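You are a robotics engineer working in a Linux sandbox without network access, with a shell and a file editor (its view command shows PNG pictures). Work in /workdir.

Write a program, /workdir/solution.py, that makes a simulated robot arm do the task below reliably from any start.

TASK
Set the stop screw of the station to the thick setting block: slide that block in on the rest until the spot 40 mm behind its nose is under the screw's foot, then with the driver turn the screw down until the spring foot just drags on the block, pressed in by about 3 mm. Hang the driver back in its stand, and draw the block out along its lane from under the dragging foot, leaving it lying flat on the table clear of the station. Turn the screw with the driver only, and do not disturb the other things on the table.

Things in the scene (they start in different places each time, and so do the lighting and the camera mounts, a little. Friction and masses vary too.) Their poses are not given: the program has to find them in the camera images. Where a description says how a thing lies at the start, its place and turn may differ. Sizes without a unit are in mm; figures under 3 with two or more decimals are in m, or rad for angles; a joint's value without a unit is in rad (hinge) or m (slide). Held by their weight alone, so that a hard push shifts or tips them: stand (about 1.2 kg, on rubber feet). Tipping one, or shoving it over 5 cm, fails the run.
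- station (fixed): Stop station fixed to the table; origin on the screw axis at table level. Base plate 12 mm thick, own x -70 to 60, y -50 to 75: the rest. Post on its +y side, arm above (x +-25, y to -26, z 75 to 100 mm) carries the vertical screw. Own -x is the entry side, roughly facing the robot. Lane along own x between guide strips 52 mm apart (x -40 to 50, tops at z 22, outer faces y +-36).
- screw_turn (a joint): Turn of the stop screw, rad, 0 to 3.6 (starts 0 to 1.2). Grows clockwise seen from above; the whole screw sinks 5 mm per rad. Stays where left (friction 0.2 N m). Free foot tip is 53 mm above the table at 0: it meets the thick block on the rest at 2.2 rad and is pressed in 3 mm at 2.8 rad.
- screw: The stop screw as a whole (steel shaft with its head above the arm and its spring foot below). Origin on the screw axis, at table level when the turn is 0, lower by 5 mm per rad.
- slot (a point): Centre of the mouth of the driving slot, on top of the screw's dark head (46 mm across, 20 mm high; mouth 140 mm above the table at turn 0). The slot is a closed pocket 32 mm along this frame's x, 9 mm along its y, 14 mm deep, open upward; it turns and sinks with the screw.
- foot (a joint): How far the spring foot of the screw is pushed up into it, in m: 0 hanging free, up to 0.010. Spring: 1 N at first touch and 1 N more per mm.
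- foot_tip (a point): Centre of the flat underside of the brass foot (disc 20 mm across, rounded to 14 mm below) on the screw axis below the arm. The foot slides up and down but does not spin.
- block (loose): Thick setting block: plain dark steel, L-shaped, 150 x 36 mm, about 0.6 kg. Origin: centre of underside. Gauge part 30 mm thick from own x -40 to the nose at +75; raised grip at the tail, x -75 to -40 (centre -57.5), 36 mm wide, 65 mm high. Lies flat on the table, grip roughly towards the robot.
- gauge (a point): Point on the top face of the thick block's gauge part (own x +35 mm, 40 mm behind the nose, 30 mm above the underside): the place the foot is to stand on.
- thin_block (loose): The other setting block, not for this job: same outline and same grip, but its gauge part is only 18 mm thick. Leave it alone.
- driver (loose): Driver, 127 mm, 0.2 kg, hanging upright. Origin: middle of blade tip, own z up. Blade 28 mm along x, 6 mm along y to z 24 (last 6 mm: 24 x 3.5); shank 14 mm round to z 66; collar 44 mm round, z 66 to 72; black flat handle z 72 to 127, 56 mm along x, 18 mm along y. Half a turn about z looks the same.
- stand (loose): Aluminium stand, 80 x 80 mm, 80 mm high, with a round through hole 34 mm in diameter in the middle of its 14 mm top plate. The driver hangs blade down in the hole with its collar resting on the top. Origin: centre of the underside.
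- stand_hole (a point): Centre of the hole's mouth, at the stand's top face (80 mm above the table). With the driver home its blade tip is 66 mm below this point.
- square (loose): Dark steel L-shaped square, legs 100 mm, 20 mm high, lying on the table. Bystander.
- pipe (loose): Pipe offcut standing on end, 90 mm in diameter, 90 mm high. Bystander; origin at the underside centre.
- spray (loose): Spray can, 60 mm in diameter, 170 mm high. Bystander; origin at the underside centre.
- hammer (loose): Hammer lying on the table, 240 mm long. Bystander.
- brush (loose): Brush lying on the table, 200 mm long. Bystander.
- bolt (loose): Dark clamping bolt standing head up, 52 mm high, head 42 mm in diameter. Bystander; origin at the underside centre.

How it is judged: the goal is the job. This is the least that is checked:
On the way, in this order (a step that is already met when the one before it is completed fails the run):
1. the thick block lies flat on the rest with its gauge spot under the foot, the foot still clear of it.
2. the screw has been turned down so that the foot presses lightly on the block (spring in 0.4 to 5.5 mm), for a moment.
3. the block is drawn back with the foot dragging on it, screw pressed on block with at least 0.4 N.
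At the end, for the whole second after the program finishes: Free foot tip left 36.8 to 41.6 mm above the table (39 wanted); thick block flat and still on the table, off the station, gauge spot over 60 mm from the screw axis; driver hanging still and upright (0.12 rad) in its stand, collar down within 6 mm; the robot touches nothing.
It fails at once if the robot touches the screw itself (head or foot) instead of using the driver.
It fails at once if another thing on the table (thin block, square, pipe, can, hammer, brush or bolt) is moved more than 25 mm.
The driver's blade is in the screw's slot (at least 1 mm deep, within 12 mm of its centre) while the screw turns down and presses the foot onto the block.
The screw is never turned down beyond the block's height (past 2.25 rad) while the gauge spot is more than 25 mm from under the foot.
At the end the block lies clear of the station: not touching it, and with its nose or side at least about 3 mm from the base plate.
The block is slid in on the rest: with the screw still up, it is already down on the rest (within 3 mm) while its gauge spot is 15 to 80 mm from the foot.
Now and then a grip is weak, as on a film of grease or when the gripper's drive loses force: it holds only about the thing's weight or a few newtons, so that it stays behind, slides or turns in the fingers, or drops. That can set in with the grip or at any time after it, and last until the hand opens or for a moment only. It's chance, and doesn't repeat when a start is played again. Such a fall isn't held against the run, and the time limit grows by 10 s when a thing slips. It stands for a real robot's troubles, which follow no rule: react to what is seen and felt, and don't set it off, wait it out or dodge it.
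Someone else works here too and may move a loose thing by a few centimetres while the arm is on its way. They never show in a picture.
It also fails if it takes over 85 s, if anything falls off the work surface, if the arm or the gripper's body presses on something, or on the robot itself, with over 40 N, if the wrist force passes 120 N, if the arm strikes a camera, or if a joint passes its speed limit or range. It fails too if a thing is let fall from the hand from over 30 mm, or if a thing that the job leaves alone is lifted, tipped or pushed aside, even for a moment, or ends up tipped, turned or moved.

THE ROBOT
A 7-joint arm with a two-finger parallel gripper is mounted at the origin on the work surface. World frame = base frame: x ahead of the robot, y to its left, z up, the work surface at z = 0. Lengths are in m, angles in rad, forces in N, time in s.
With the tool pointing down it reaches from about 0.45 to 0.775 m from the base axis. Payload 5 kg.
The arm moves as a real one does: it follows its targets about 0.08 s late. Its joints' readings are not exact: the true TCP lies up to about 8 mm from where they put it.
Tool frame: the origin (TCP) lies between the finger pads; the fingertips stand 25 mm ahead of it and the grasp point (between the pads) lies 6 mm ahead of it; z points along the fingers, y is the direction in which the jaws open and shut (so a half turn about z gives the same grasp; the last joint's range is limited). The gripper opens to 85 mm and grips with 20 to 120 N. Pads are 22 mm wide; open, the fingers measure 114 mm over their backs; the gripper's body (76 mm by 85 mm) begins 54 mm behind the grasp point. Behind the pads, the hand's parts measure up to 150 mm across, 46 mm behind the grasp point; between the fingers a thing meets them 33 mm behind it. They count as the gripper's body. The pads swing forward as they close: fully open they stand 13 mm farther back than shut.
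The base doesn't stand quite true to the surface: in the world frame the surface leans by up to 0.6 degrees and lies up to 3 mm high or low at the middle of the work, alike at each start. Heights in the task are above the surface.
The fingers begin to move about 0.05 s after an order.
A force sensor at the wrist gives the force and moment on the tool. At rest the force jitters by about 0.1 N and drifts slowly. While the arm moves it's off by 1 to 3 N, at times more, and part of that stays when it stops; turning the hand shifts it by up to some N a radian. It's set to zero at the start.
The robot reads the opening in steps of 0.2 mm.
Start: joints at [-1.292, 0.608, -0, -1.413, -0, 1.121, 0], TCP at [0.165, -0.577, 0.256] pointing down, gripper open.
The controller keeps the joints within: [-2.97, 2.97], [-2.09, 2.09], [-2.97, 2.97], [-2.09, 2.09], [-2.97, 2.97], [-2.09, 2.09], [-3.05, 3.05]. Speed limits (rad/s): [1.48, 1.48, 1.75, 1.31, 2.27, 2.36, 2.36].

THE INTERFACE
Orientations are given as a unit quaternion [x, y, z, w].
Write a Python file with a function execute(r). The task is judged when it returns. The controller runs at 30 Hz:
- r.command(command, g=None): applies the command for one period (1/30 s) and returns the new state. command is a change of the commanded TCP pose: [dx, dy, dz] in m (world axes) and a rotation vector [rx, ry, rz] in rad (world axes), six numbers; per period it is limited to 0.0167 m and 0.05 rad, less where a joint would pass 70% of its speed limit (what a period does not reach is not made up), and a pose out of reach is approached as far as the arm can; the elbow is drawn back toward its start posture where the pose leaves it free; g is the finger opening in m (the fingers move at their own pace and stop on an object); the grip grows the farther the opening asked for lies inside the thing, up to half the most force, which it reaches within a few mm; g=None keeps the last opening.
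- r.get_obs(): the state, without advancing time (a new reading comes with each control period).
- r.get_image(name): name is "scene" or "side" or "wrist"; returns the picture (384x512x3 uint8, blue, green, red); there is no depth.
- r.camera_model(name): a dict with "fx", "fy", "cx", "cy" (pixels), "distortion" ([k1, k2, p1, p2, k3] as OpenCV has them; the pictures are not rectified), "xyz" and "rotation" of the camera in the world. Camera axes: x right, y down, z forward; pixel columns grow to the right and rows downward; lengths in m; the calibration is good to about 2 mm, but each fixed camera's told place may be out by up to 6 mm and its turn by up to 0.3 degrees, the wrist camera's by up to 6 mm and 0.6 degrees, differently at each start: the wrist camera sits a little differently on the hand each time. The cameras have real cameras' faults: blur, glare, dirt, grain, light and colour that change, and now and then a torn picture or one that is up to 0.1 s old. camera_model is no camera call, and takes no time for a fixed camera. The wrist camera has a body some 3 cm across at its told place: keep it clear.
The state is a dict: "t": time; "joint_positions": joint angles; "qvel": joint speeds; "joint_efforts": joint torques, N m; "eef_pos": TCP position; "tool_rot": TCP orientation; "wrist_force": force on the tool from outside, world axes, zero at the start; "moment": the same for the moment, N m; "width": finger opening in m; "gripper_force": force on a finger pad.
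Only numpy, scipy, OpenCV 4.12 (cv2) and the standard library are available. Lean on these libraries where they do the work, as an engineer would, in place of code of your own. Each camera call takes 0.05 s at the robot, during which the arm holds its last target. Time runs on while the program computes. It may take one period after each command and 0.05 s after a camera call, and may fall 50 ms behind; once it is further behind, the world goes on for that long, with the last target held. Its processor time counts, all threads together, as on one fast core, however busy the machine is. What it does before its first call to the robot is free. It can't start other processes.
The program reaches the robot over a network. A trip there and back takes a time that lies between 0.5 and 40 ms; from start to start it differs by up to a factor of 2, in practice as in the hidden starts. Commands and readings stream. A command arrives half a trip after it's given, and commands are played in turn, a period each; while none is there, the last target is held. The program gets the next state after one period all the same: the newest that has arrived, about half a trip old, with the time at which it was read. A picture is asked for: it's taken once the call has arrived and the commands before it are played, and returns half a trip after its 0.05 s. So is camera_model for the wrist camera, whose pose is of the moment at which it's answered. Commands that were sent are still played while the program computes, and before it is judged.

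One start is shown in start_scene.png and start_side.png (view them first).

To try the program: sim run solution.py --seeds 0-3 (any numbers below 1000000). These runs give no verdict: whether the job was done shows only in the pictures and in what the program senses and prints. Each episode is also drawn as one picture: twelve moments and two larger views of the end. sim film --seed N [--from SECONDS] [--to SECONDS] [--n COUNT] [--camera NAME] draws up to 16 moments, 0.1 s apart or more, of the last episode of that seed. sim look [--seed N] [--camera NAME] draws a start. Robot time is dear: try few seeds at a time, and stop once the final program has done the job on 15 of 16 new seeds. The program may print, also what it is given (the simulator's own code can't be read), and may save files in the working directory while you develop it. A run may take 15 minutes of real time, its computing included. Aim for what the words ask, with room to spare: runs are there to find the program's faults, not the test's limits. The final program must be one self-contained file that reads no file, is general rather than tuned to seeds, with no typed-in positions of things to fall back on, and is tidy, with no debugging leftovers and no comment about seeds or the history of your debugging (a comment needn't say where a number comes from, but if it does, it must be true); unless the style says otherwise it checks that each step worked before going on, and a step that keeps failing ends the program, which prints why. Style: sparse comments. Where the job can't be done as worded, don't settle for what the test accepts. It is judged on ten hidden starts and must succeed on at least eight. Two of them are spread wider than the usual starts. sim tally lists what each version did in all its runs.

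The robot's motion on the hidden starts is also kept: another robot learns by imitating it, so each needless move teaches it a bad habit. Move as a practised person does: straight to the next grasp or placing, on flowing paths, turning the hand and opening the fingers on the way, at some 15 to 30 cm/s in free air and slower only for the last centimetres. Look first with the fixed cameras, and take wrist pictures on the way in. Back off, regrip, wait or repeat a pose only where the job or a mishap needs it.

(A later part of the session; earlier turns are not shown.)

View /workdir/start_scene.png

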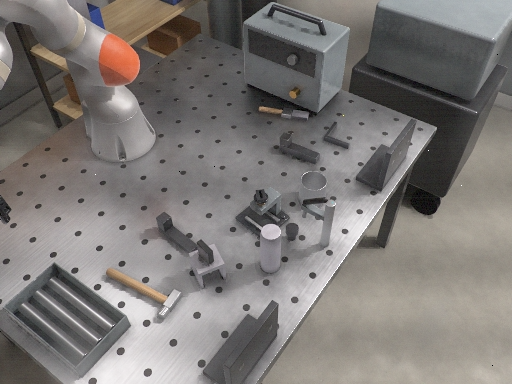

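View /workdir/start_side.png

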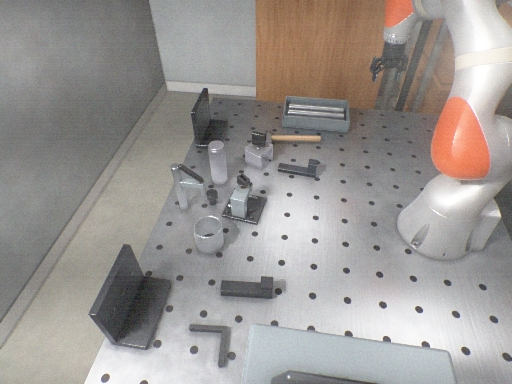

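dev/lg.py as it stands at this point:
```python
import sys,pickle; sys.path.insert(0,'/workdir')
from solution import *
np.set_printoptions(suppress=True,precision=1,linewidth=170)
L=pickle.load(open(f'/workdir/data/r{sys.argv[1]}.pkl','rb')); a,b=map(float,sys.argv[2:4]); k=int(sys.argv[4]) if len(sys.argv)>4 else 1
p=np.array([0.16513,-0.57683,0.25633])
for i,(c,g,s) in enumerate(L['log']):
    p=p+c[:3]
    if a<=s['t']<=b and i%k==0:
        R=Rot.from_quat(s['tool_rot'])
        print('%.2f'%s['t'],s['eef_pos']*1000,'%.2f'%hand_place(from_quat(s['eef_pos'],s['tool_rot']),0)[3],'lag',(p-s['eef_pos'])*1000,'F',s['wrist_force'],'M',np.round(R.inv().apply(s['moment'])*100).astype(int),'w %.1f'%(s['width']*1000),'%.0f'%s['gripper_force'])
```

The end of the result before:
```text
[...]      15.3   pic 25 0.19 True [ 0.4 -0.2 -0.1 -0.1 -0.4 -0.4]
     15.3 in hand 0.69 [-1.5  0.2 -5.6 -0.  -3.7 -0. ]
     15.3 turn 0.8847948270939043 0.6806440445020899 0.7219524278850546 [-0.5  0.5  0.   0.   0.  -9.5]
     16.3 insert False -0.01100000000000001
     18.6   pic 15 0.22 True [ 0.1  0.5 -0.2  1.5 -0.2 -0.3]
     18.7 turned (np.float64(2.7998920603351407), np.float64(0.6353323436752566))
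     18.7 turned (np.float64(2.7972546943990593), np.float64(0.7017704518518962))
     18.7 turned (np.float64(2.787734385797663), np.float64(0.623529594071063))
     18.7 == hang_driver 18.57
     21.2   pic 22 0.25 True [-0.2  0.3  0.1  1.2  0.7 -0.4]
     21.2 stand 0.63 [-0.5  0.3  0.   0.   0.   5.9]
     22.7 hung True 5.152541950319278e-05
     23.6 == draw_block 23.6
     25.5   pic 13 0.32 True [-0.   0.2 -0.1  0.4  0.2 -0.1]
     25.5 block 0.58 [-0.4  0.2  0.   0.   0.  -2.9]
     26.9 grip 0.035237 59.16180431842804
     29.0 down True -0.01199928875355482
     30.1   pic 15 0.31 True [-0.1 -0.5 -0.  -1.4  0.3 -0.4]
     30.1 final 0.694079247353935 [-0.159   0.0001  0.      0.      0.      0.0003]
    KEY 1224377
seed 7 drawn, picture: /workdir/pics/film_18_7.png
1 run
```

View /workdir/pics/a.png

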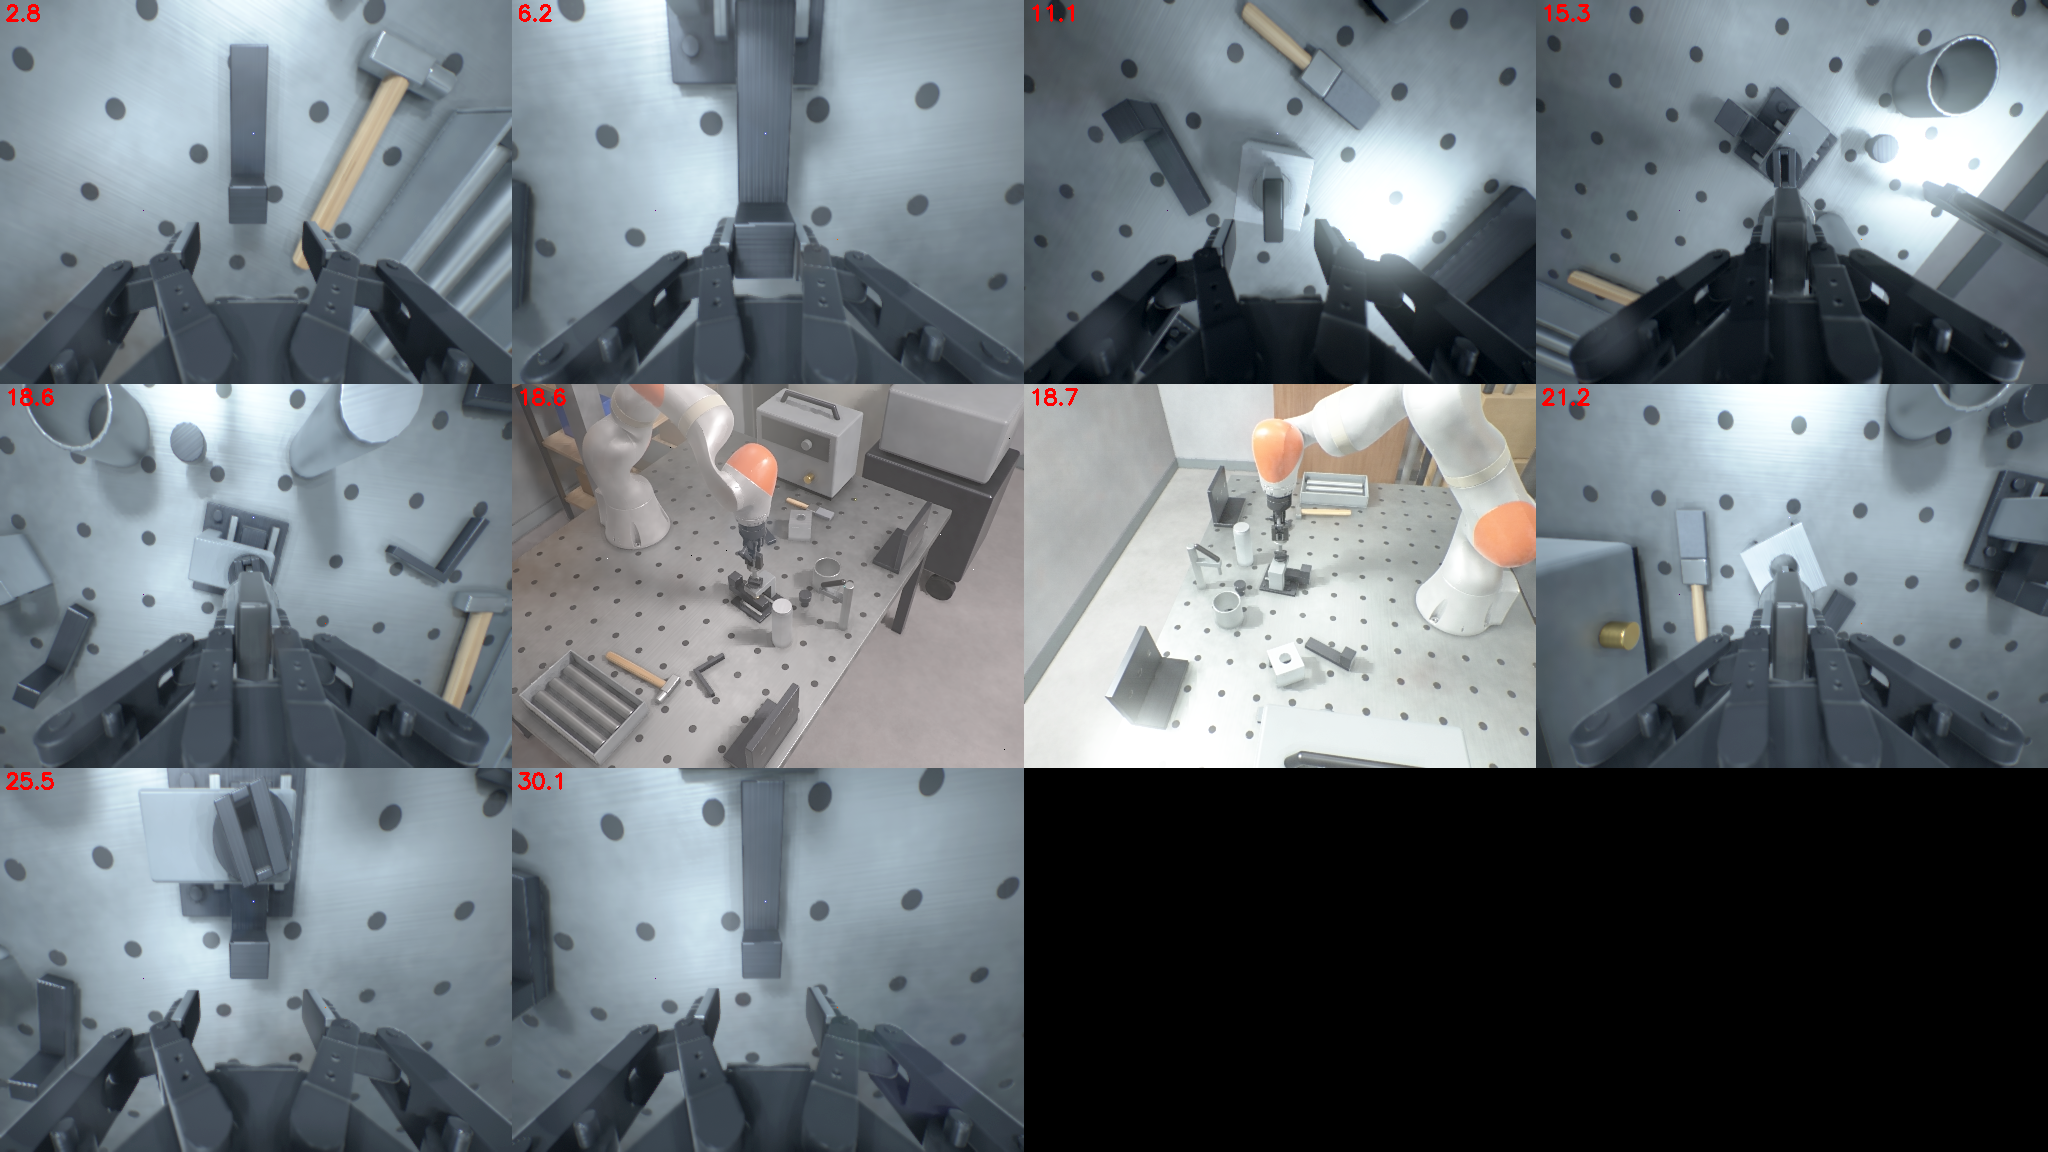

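```bash
cd /workdir/dev; cat > pk.py <<'E'
import sys,pickle,numpy as np
for s in sys.argv[1:]:
    L=pickle.load(open(f'/workdir/data/r{s}.pkl','rb'))
    t=np.array([x[2]['t'] for x in L['log']]); F=np.array([x[2]['wrist_force'] for x in L['log']]); n=np.linalg.norm(F,axis=1)
    print(s,[(round(float(t[i]),1),F[i].round().astype(int).tolist()) for i in range(len(t)) if n[i]>14 and n[i]==n[max(0,i-15):i+15].max()])
E
python3 pk.py 7; python3 lg.py 7 7 8.6 2; python3 lg.py 7 12.1 13 1;python3 lg.py 7 15.8 19.2 3; python3 lg.py 7 22.4 23.1;python3 lg.py 7 26.6 29.3 2
```

```text
7 [(12.4, [-4, -3, 14]), (22.7, [-8, -3, 34]), (29.0, [-10, 0, 87])]
7.03 [439.9 -35.8  71.3] -0.12 lag [ 0.1 -0.  -1.3] F [-3.   0.8  3.3] M [-1  5 -2] w 35.2 61
7.09 [440.  -35.8  70.7] -0.12 lag [-0.  -0.   0.7] F [-3.6  0.8  6.6] M [-4 38 -1] w 35.2 62
7.16 [440.3 -35.9  71.2] -0.12 lag [ 0.6 -0.1  0.3] F [-0.7  0.9  1.9] M [ 4 51 -3] w 35.2 61
7.22 [440.7 -35.9  71.4] -0.12 lag [ 2.8 -0.3  0.1] F [-3.8  0.9  2.1] M [ 1 -9  0] w 35.2 61
7.29 [442.7 -36.2  71.5] -0.12 lag [ 5.3 -0.6  0.1] F [-3.4  1.1  1.8] M [  0 -12  -2] w 35.2 61
7.36 [446.5 -36.6  71.6] -0.12 lag [ 6.7 -0.8  0.1] F [-2.9  1.2  1.1] M [ -1 -10  -2] w 35.2 61
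7.42 [451.4 -37.2  71.7] -0.12 lag [ 7.1 -0.8  0.1] F [-2.9  0.7  1.2] M [ 1 -9 -2] w 35.2 61
7.49 [456.6 -37.7  71.7] -0.12 lag [ 7.1 -0.8  0.1] F [-2.5  0.9  1.5] M [ -1 -11  -3] w 35.2 61
7.56 [461.9 -38.3  71.8] -0.12 lag [ 7.2 -0.8  0.1] F [-2.6  0.9  1.9] M [ -1 -12  -1] w 35.2 61
7.62 [467.2 -38.9  71.8] -0.12 lag [ 7.1 -0.8  0.1] F [-2.4  1.3  2.2] M [ -1 -15  -2] w 35.2 61
7.69 [472.5 -39.5  71.9] -0.12 lag [ 7.1 -0.8  0.1] F [-2.9  1.7  2.4] M [ -1 -18  -2] w 35.2 61
7.76 [477.8 -40.2  72. ] -0.12 lag [ 7.2 -0.8  0.1] F [-3.1  1.   2.9] M [ -1 -22  -1] w 35.2 61
7.83 [483.1 -40.7  72. ] -0.12 lag [ 7.2 -0.8  0.1] F [-2.8  1.1  2.6] M [ -1 -26  -1] w 35.2 61
7.89 [488.4 -41.3  72.1] -0.12 lag [ 7.2 -0.9  0.1] F [-3.   1.1  3.2] M [  0 -29  -2] w 35.2 61
7.96 [493.7 -41.9  72.2] -0.12 lag [ 7.  -0.8  0.1] F [-2.9  0.9  3. ] M [ -1 -33  -2] w 35.2 61
8.03 [498.8 -42.5  72.2] -0.12 lag [ 6.  -0.7  0.1] F [-2.2  0.4  2.3] M [  2 -32  -2] w 35.2 61
8.09 [503.2 -43.   72.3] -0.12 lag [ 3.8 -0.4  0.1] F [-1.8  0.7  0.3] M [  2 -29  -1] w 35.2 61
8.16 [505.9 -43.3  72.3] -0.12 lag [ 1.6 -0.2  0.1] F [-1.8  0.9 -0.2] M [  1 -29  -2] w 35.2 61
8.22 [507.1 -43.4  72.3] -0.12 lag [ 0.4 -0.1  0. ] F [-1.9  0.6  0.5] M [  0 -34  -1] w 35.2 61
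8.29 [507.4 -43.4  72.3] -0.12 lag [ 0.2 -0.   0. ] F [-2.4  0.2  0.5] M [ -1 -36   0] w 35.2 61
8.36 [507.4 -43.4  72.3] -0.12 lag [ 0.2 -0.   0. ] F [-2.5  0.5  0.5] M [ -3 -38  -1] w 35.2 61
8.43 [507.5 -43.4  72.3] -0.12 lag [ 0.1 -0.   0. ] F [-1.5  0.7  0. ] M [ 0 -4 -1] w 43.6 0
8.49 [507.5 -43.5  72.4] -0.12 lag [0. 0. 0.] F [-1.7  0.6 -0.1] M [ 0 -4 -2] w 53.4 0
8.56 [507.5 -43.4  72.4] -0.12 lag [ 0.  -0.   0.1] F [-1.4  0.4 -0.1] M [ 1 -5 -1] w 59.8 0
12.12 [530.5 315.7 126.9] 2.27 lag [ 0.1  0.  -0.1] F [-2.1 -2.1  0.1] M [ 8  0 -3] w 54.9 0
12.16 [530.5 315.8 126.9] 2.27 lag [ 0. -0. -0.] F [-1.8 -1.9 -0. ] M [ 7  1 -1] w 51.4 0
12.19 [530.5 315.7 126.9] 2.27 lag [0. 0. 0.] F [-1.9 -2.1  0.2] M [ 6  1 -3] w 46.8 0
12.22 [530.5 315.8 126.9] 2.27 lag [ 0. -0.  0.] F [-2.1 -1.9 -0.3] M [ 6  1 -4] w 41.7 0
12.26 [530.5 315.7 126.9] 2.27 lag [0. 0. 0.] F [-2. -2.  0.] M [ 7  1 -2] w 36.7 0
12.29 [530.5 315.8 126.9] 2.27 lag [0. 0. 0.] F [-2.1 -2.   0. ] M [ 6  1 -3] w 31.7 0
12.32 [530.6 315.8 126.9] 2.27 lag [-0. -0. -0.] F [-2.  -1.9 -0.1] M [ 7  1 -3] w 26.7 0
12.36 [530.6 315.8 126.9] 2.27 lag [-0. -0. -0.] F [-1.9 -2.1 -0.2] M [ 7  1 -2] w 21.7 0
12.39 [530.5 315.8 126.9] 2.27 lag [ 0.  0. -0.] F [-4.1 -3.4 13.9] M [69 -2 14] w 17.4 60
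12.43 [530.6 315.7 127. ] 2.27 lag [-0.   0.  -0.1] F [-3.3 -3.1  3.6] M [42  0  4] w 17.4 58
12.46 [530.5 315.8 127. ] 2.27 lag [-0.   0.  -0.1] F [-3.1 -2.9  4.1] M [39 -2  4] w 17.4 58
12.49 [530.6 315.8 127. ] 2.27 lag [-0.   0.  -0.1] F [-3.  -2.8  4.2] M [39 -1  2] w 17.4 58
12.53 [530.6 315.8 127. ] 2.27 lag [-0.   0.  -0.1] F [-3.2 -3.   4.2] M [39 -2  3] w 17.4 58
12.56 [530.5 315.8 127. ] 2.27 lag [ 0.  0. -0.] F [-3.1 -2.8  4.1] M [38 -1  3] w 17.4 58
12.59 [530.6 315.8 127. ] 2.27 lag [-0.   0.   0.1] F [-3.1 -2.5  2.9] M [34 -2  3] w 17.4 58
12.62 [530.5 315.8 127. ] 2.27 lag [ 0.1 -0.   0.5] F [-2.5 -2.1  0.6] M [21 -3 -1] w 17.4 58
12.66 [530.5 315.7 127.1] 2.27 lag [ 0.1 -0.   1. ] F [-2.2 -1.9 -2.3] M [ 7  1 -2] w 17.4 58
12.69 [530.5 315.7 127.3] 2.27 lag [ 0.1 -0.   1.6] F [-2.3 -1.6 -2.3] M [ 6  1 -2] w 17.4 58
12.72 [530.5 315.7 127.7] 2.27 lag [ 0.2 -0.1  2.3] F [-2.1 -1.7 -2.1] M [ 7  1 -2] w 17.4 58
12.76 [530.5 315.7 128.4] 2.27 lag [ 0.3 -0.1  3.1] F [-2.1 -1.7 -2.5] M [ 7  1 -3] w 17.4 58
12.79 [530.6 315.6 129.4] 2.27 lag [ 0.2 -0.1  3.8] F [-2.1 -1.8 -2.7] M [ 5  2 -3] w 17.4 58
12.82 [530.6 315.5 130.6] 2.27 lag [ 0.3 -0.1  4.6] F [-2.3 -1.7 -2.5] M [ 6  1 -3] w 17.4 58
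12.86 [530.6 315.5 132.1] 2.27 lag [ 0.3 -0.2  5.3] F [-2.  -1.6 -2.7] M [ 6  1 -3] w 17.4 58
12.89 [530.7 315.4 133.9] 2.27 lag [ 0.3 -0.2  6.2] F [-2.3 -1.7 -2.4] M [ 7  1 -4] w 17.4 58
12.93 [530.8 315.3 136. ] 2.27 lag [ 0.3 -0.2  7. ] F [-2.4 -1.5 -2.7] M [ 7  2 -3] w 17.4 58
12.96 [530.8 315.2 138.3] 2.27 lag [ 0.2 -0.1  8. ] F [-2.5 -1.5 -2.4] M [ 7  0 -3] w 17.4 58
12.99 [530.9 315.1 141.1] 2.27 lag [ 0.2 -0.1  9. ] F [-2.2 -1.6 -3. ] M [ 8  1 -2] w 17.4 58
15.80 [597.9 -55.5 247.1] 2.14 lag [ 0.1  0.  -2.5] F [-2.3 -1.5 -2.6] M [ 8  2 -2] w 17.4 58
15.90 [597.9 -55.4 244.3] 2.14 lag [ 0.1 -0.  -2.2] F [-2.3 -1.5 -1.9] M [ 8  1 -3] w 17.4 58
16.00 [597.9 -55.4 241.8] 2.14 lag [ 0.1 -0.  -2.2] F [-2.5 -1.4 -1.6] M [ 7 -1 -3] w 17.4 58
16.10 [597.9 -55.4 239.2] 2.14 lag [ 0.1  0.  -2.1] F [-2.8 -1.8 -1.7] M [ 8  0 -4] w 17.4 58
16.20 [597.9 -55.4 236.8] 2.14 lag [ 0.1 -0.  -1.9] F [-2.2 -1.7 -2.1] M [ 7  1 -2] w 17.4 58
16.30 [597.9 -55.4 234.8] 2.14 lag [ 0.1 -0.  -0.7] F [-2.6 -1.6 -2.3] M [ 7  0 -3] w 17.4 58
16.40 [597.9 -55.4 234.1] 2.14 lag [ 0.1 -0.  -0. ] F [-2.5 -1.8 -2. ] M [ 7  1 -3] w 17.4 58
16.50 [597.9 -55.4 234. ] 2.14 lag [ 0.1  0.  -0. ] F [-2.3 -1.6 -1.8] M [ 7  1 -4] w 17.4 58
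16.60 [597.9 -55.4 233.8] 2.10 lag [ 0.1  0.  -0.2] F [-2.3 -1.7 -1.9] M [ 8  2 -5] w 17.4 58
16.70 [597.9 -55.4 233.5] 2.03 lag [ 0.1  0.  -0.4] F [-1.3 -1.  -1.9] M [-18   2  -5] w 17.4 58
16.80 [598.  -55.3 233. ] 1.92 lag [ 0.  -0.  -0.5] F [-1.6 -1.4 -1.1] M [ -2  -4 -26] w 17.4 58
16.90 [598.  -55.4 232.3] 1.79 lag [ 0.   0.  -0.5] F [-2.5 -1.8 -1.5] M [ -1  -6 -26] w 17.4 58
17.00 [598.  -55.4 231.7] 1.67 lag [ 0.1  0.  -0.5] F [-2.5 -1.8 -2.1] M [  2 -10 -27] w 17.4 58
17.10 [598.  -55.3 231. ] 1.54 lag [ 0.1  0.  -0.4] F [-2.2 -1.1 -2.7] M [  2 -12 -27] w 17.4 58
17.20 [597.9 -55.3 230.4] 1.41 lag [ 0.1 -0.  -0.4] F [-2.2 -1.2 -2.4] M [  4 -13 -27] w 17.4 58
17.30 [597.9 -55.3 229.7] 1.29 lag [ 0.1  0.  -0.4] F [-2.3 -1.  -2.7] M [  4 -16 -27] w 17.4 58
17.40 [597.9 -55.3 229.1] 1.16 lag [ 0.1 -0.  -0.4] F [-3.2 -1.1 -3.7] M [  4 -17 -27] w 17.4 58
17.50 [597.9 -55.3 228.4] 1.04 lag [ 0.2 -0.  -0.4] F [-3.1 -0.8 -5.2] M [  5 -18 -27] w 17.4 58
17.60 [597.9 -55.3 227.8] 0.91 lag [ 0.2  0.  -0.3] F [-3.2 -0.8 -4.5] M [ 10 -23 -27] w 17.4 58
17.70 [597.9 -55.3 227.1] 0.78 lag [ 0.2  0.  -0.3] F [-3.1 -0.3 -5. ] M [ 10 -25 -28] w 17.4 58
17.80 [597.9 -55.3 226.5] 0.66 lag [ 0.2 -0.  -0.3] F [-3.   0.2 -5. ] M [ 11 -27 -28] w 17.4 58
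17.90 [597.8 -55.3 225.8] 0.53 lag [ 0.2 -0.  -0.3] F [-2.6  0.4 -5.5] M [ 10 -28 -29] w 17.4 58
18.00 [597.9 -55.2 225.2] 0.41 lag [ 0.2 -0.  -0.3] F [-2.3  0.3 -4.7] M [ 10 -29 -28] w 17.4 58
18.10 [597.8 -55.2 224.6] 0.28 lag [ 0.3 -0.1 -0.2] F [-2.7  0.8 -6. ] M [  9 -30 -28] w 17.4 58
18.20 [597.8 -55.2 224.1] 0.19 lag [ 0.3 -0.1  0. ] F [-2.5  0.4 -5.6] M [  5 -32 -27] w 17.4 58
18.30 [597.9 -55.2 223.8] 0.13 lag [ 0.2 -0.1  0.2] F [-2.6  0.1 -5.3] M [ -6 -28 -25] w 17.4 58
18.40 [597.9 -55.2 223.8] 0.12 lag [ 0.2 -0.   0.3] F [-2.8  0.4 -5. ] M [ -1 -30 -27] w 17.4 58
18.50 [597.9 -55.2 223.8] 0.12 lag [ 0.2 -0.1  0.3] F [-2.6  0.3 -5.2] M [  1 -29 -25] w 17.4 58
18.86 [597.9 -55.2 223.8] 0.12 lag [ 0.2 -0.1  0.3] F [-2.8  0.4 -4.9] M [  0 -30 -23] w 17.4 58
18.96 [597.9 -55.2 223.9] 0.13 lag [ 0.2 -0.1  0.6] F [-2.6  0.5 -3.4] M [  3 -27 -13] w 17.4 59
19.06 [597.9 -55.2 224.7] 0.16 lag [ 0.1 -0.1  2. ] F [-1.7  0.4 -2.5] M [ 2 -3 -2] w 17.4 59
19.16 [597.9 -55.3 227.1] 0.20 lag [ 0.1 -0.1  4. ] F [-1.3  0.2 -2.5] M [ 2 -5 -2] w 17.4 59
22.40 [530.5 315.1 130.2] 0.05 lag [ 0.2  0.1 -1.7] F [-1.5  0.5 -2.4] M [ 2 -4 -2] w 17.4 59
22.43 [530.5 315.1 129.4] 0.05 lag [ 0.2  0.1 -1.4] F [-1.4  0.4 -1.8] M [ 1 -3 -2] w 17.4 59
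22.47 [530.5 315.1 128.8] 0.05 lag [ 0.1  0.1 -1.3] F [-1.8  0.7 -2.2] M [ 1 -5 -2] w 17.4 59
22.50 [530.6 315.1 128.2] 0.05 lag [ 0.1  0.  -1.3] F [-1.8  0.3 -1.9] M [ 2 -5 -1] w 17.4 59
22.53 [530.6 315.1 127.7] 0.05 lag [ 0.1  0.1 -1.2] F [-1.8  0.5 -1.9] M [ 2 -4 -2] w 17.4 59
22.57 [530.6 315.2 127.2] 0.05 lag [ 0.1  0.  -1.2] F [-1.8  0.7 -1.8] M [ 2 -5 -2] w 17.4 59
22.60 [530.6 315.2 126.7] 0.05 lag [ 0.1  0.  -1.2] F [-2.1  0.3  0.9] M [ 3  1 -2] w 17.4 60
22.63 [530.7 315.2 126.5] 0.05 lag [-0.  -0.  -1.5] F [-4.9 -1.8 23.2] M [-46 -97   0] w 17.4 63
22.67 [530.8 315.2 126.3] 0.05 lag [-0.1 -0.1  0.2] F [-7.9 -3.4 33.9] M [ -79 -164    1] w 17.4 64
22.70 [530.8 315.2 126.5] 0.05 lag [-0.1 -0.   0.1] F [-7.1 -2.8 24.2] M [ -67 -150    1] w 17.4 63
22.73 [530.8 315.2 126.6] 0.05 lag [-0.  -0.  -0.1] F [-5.6 -1.7 10.9] M [ -45 -104   -1] w 17.4 61
22.77 [530.7 315.2 126.6] 0.05 lag [ 0.  -0.1 -0. ] F [-1.4  0.8  0.2] M [ 3 -4 -3] w 20.9 0
22.80 [530.8 315.2 126.6] 0.05 lag [-0. -0. -0.] F [-1.4  0.5  0.3] M [ 3 -4 -3] w 25.7 0
22.83 [530.7 315.2 126.5] 0.05 lag [-0.  -0.1 -0. ] F [-1.6  0.8  0.2] M [ 1 -5 -3] w 30.7 0
22.87 [530.8 315.2 126.5] 0.05 lag [-0. -0.  0.] F [-1.8  0.8  0.2] M [ 2 -5 -3] w 35.6 0
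22.90 [530.7 315.2 126.5] 0.05 lag [ 0. -0.  0.] F [-1.6  0.8  0.3] M [ 2 -5 -2] w 40.6 0
22.93 [530.7 315.2 126.5] 0.05 lag [0. 0. 0.] F [-1.6  0.5  0.3] M [ 1 -4 -3] w 45.6 0
22.97 [530.7 315.2 126.5] 0.05 lag [ 0. -0. -0.] F [-1.7  0.4  0.4] M [ 2 -5 -3] w 49.4 0
23.00 [530.7 315.2 126.5] 0.05 lag [ 0.  -0.   0.1] F [-1.9  0.5  0.1] M [ 4 -4 -3] w 49.9 0
23.03 [530.7 315.2 126.5] 0.05 lag [ 0.  -0.   0.4] F [-1.6  0.6  0.2] M [ 2 -5 -2] w 49.9 0
23.07 [530.7 315.2 126.6] 0.05 lag [ 0.  -0.   1.2] F [-1.6  0.7 -0.1] M [ 2 -5 -2] w 49.9 0
23.10 [530.7 315.2 126.9] 0.05 lag [ 0.  -0.1  2.5] F [-1.6  0.7 -0.7] M [ 3 -4 -2] w 49.9 0
26.63 [506.7 -43.1  71.6] -0.12 lag [0. 0. 0.] F [-1.2  0.7  0.3] M [ 1 13 -3] w 51.9 0
26.70 [506.7 -43.1  71.6] -0.12 lag [ 0. -0.  0.] F [-1.2  0.6  0.3] M [ 1 13 -2] w 41.9 0
26.77 [506.7 -43.2  71.7] -0.12 lag [-0.   0.  -0.2] F [-1.2  0.8  9.9] M [-12 -13   1] w 35.2 60
26.83 [506.7 -43.2  71.8] -0.12 lag [-0.   0.  -0.2] F [-2.5  0.1  8.2] M [-20 -32   2] w 35.2 59
26.90 [506.7 -43.2  71.8] -0.12 lag [-0.1  0.  -0.1] F [-2.2  0.1  8.3] M [-20 -32   3] w 35.2 59
26.97 [506.7 -43.2  71.8] -0.12 lag [-1.1  0.2  0. ] F [0.4 0.  2.7] M [-18  34   1] w 35.2 59
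27.03 [506.  -43.1  71.8] -0.12 lag [-3.7  0.4  0.1] F [ 1.7  0.2 -2.7] M [-9 61 -2] w 35.2 60
27.10 [503.3 -42.8  71.8] -0.12 lag [-6.6  0.8  0. ] F [ 1.6 -0.2 -3.8] M [-8 61 -3] w 35.2 60
27.17 [498.6 -42.2  71.8] -0.12 lag [-8.4  1.   0. ] F [ 1.2 -0.1 -2.7] M [-8 60 -4] w 35.2 60
27.23 [492.4 -41.5  71.7] -0.12 lag [-8.9  1.  -0. ] F [ 1.9  0.3 -2.2] M [-9 57 -1] w 35.2 60
27.30 [485.9 -40.8  71.7] -0.12 lag [-9.  1. -0.] F [ 1.4  0.1 -2.5] M [-9 55 -1] w 35.2 60
27.37 [479.3 -40.   71.7] -0.12 lag [-9.1  1.  -0. ] F [ 1.   0.1 -2.1] M [-9 54 -2] w 35.2 60
27.43 [472.7 -39.3  71.6] -0.12 lag [-9.1  1.  -0. ] F [ 0.8  0.7 -2.5] M [-9 54 -2] w 35.2 60
27.50 [466.1 -38.6  71.6] -0.12 lag [-9.  1. -0.] F [ 0.5  0.8 -2.2] M [-8 54 -2] w 35.2 60
27.57 [459.5 -37.9  71.6] -0.12 lag [-9.1  1.  -0. ] F [ 0.4  0.6 -2.4] M [-7 53 -3] w 35.2 60
27.63 [452.7 -37.1  71.5] -0.12 lag [-8.9  1.   0. ] F [-0.5  0.9 -2.5] M [-2 27 -2] w 35.2 60
27.70 [446.1 -36.4  71.5] -0.12 lag [-8.9  1.  -0. ] F [-0.6  0.4 -2. ] M [-3 29 -1] w 35.2 60
27.77 [439.4 -35.7  71.5] -0.12 lag [-8.9  1.   0. ] F [-0.9  0.9 -2.1] M [-3 28 -2] w 35.2 60
27.83 [432.8 -34.9  71.5] -0.12 lag [-8.9  1.  -0. ] F [-0.7  0.5 -2. ] M [-3 28 -1] w 35.2 60
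27.90 [426.2 -34.2  71.4] -0.12 lag [-8.9  1.   0. ] F [-0.9  0.3 -2.4] M [-3 28 -2] w 35.2 60
27.97 [419.6 -33.4  71.4] -0.12 lag [-8.9  1.   0. ] F [-0.5  0.2 -3.3] M [-3 28 -2] w 35.2 60
28.03 [412.9 -32.7  71.3] -0.12 lag [-8.9  0.9  0. ] F [-0.8  0.6 -2.2] M [-1 28 -1] w 35.2 60
28.10 [406.3 -32.   71.3] -0.12 lag [-8.9  1.   0. ] F [-1.3  0.6 -2.5] M [-2 28 -1] w 35.2 60
28.17 [399.7 -31.3  71.2] -0.12 lag [-8.7  0.9  0. ] F [-1.2 -0.  -3. ] M [-1 28 -3] w 35.2 60
28.23 [393.3 -30.6  71.2] -0.12 lag [-7.2  0.8 -0. ] F [-2.8  1.2 -5.2] M [ -2 -23   0] w 35.2 60
28.30 [387.8 -30.   71.2] -0.12 lag [-4.3  0.5  0. ] F [-1.6  1.7 -4.1] M [ 1 -6 -2] w 35.2 60
28.37 [384.4 -29.7  71.1] -0.12 lag [-1.5  0.1  0. ] F [-2.3  0.5 -4.4] M [ 1 -5 -2] w 35.2 60
28.43 [383.1 -29.6  71.1] -0.12 lag [-0.2  0.  -0. ] F [-2.   0.6 -4.6] M [ 0 -1 -2] w 35.2 60
28.50 [382.9 -29.5  71. ] -0.12 lag [ 0.  0. -1.] F [-1.3  0.6 -3.9] M [ 1  3 -1] w 35.2 60
28.57 [382.9 -29.5  70.2] -0.12 lag [ 0.1  0.  -3. ] F [-1.3  1.  -3.4] M [ 0  4 -2] w 35.2 60
28.63 [382.9 -29.5  67.9] -0.12 lag [ 0.1  0.  -3.9] F [-1.5  1.  -4.3] M [ 1  4 -2] w 35.2 60
28.70 [382.8 -29.4  65. ] -0.12 lag [ 0.1 -0.  -2.9] F [-1.5  0.6 -5.3] M [ 1  5 -2] w 35.2 60
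28.77 [382.8 -29.4  62.8] -0.12 lag [ 0.2 -0.  -1.8] F [-1.5  0.5 -4.8] M [1 4 0] w 35.2 60
28.83 [382.8 -29.4  61.4] -0.12 lag [ 0.2 -0.  -1.4] F [-1.4  1.2 -4.7] M [ 2  5 -2] w 35.2 60
28.90 [382.8 -29.4  60.3] -0.12 lag [ 0.2 -0.  -1.3] F [-1.3  0.7 -4.3] M [ 1  5 -1] w 35.2 60
28.97 [382.8 -29.4  59.3] -0.12 lag [ 0.1 -0.  -1.3] F [-1.6  0.6 -2.7] M [ 0 12 -1] w 35.2 60
29.03 [382.9 -29.4  58.9] -0.12 lag [-0.  -0.   0.1] F [-9.8  0.5 86.6] M [ -21 -408    4] w 35.2 71
29.10 [382.8 -29.4  59.2] -0.12 lag [-0.  -0.  -0.1] F [-5.8  1.5 26.3] M [  -3 -146    1] w 35.2 64
29.17 [382.9 -29.4  59. ] -0.12 lag [-0.1  0.  -0. ] F [-1.2  0.8  0.1] M [ 1 13 -2] w 43.6 0
29.23 [382.8 -29.5  59. ] -0.12 lag [-0.  0.  0.] F [-1.1  0.9 -0.2] M [ 1 12 -1] w 53.4 0
29.30 [382.8 -29.4  59. ] -0.12 lag [-0.  -0.   0.1] F [-1.3  0.9  0. ] M [ 1 12 -3] w 59.8 0
```

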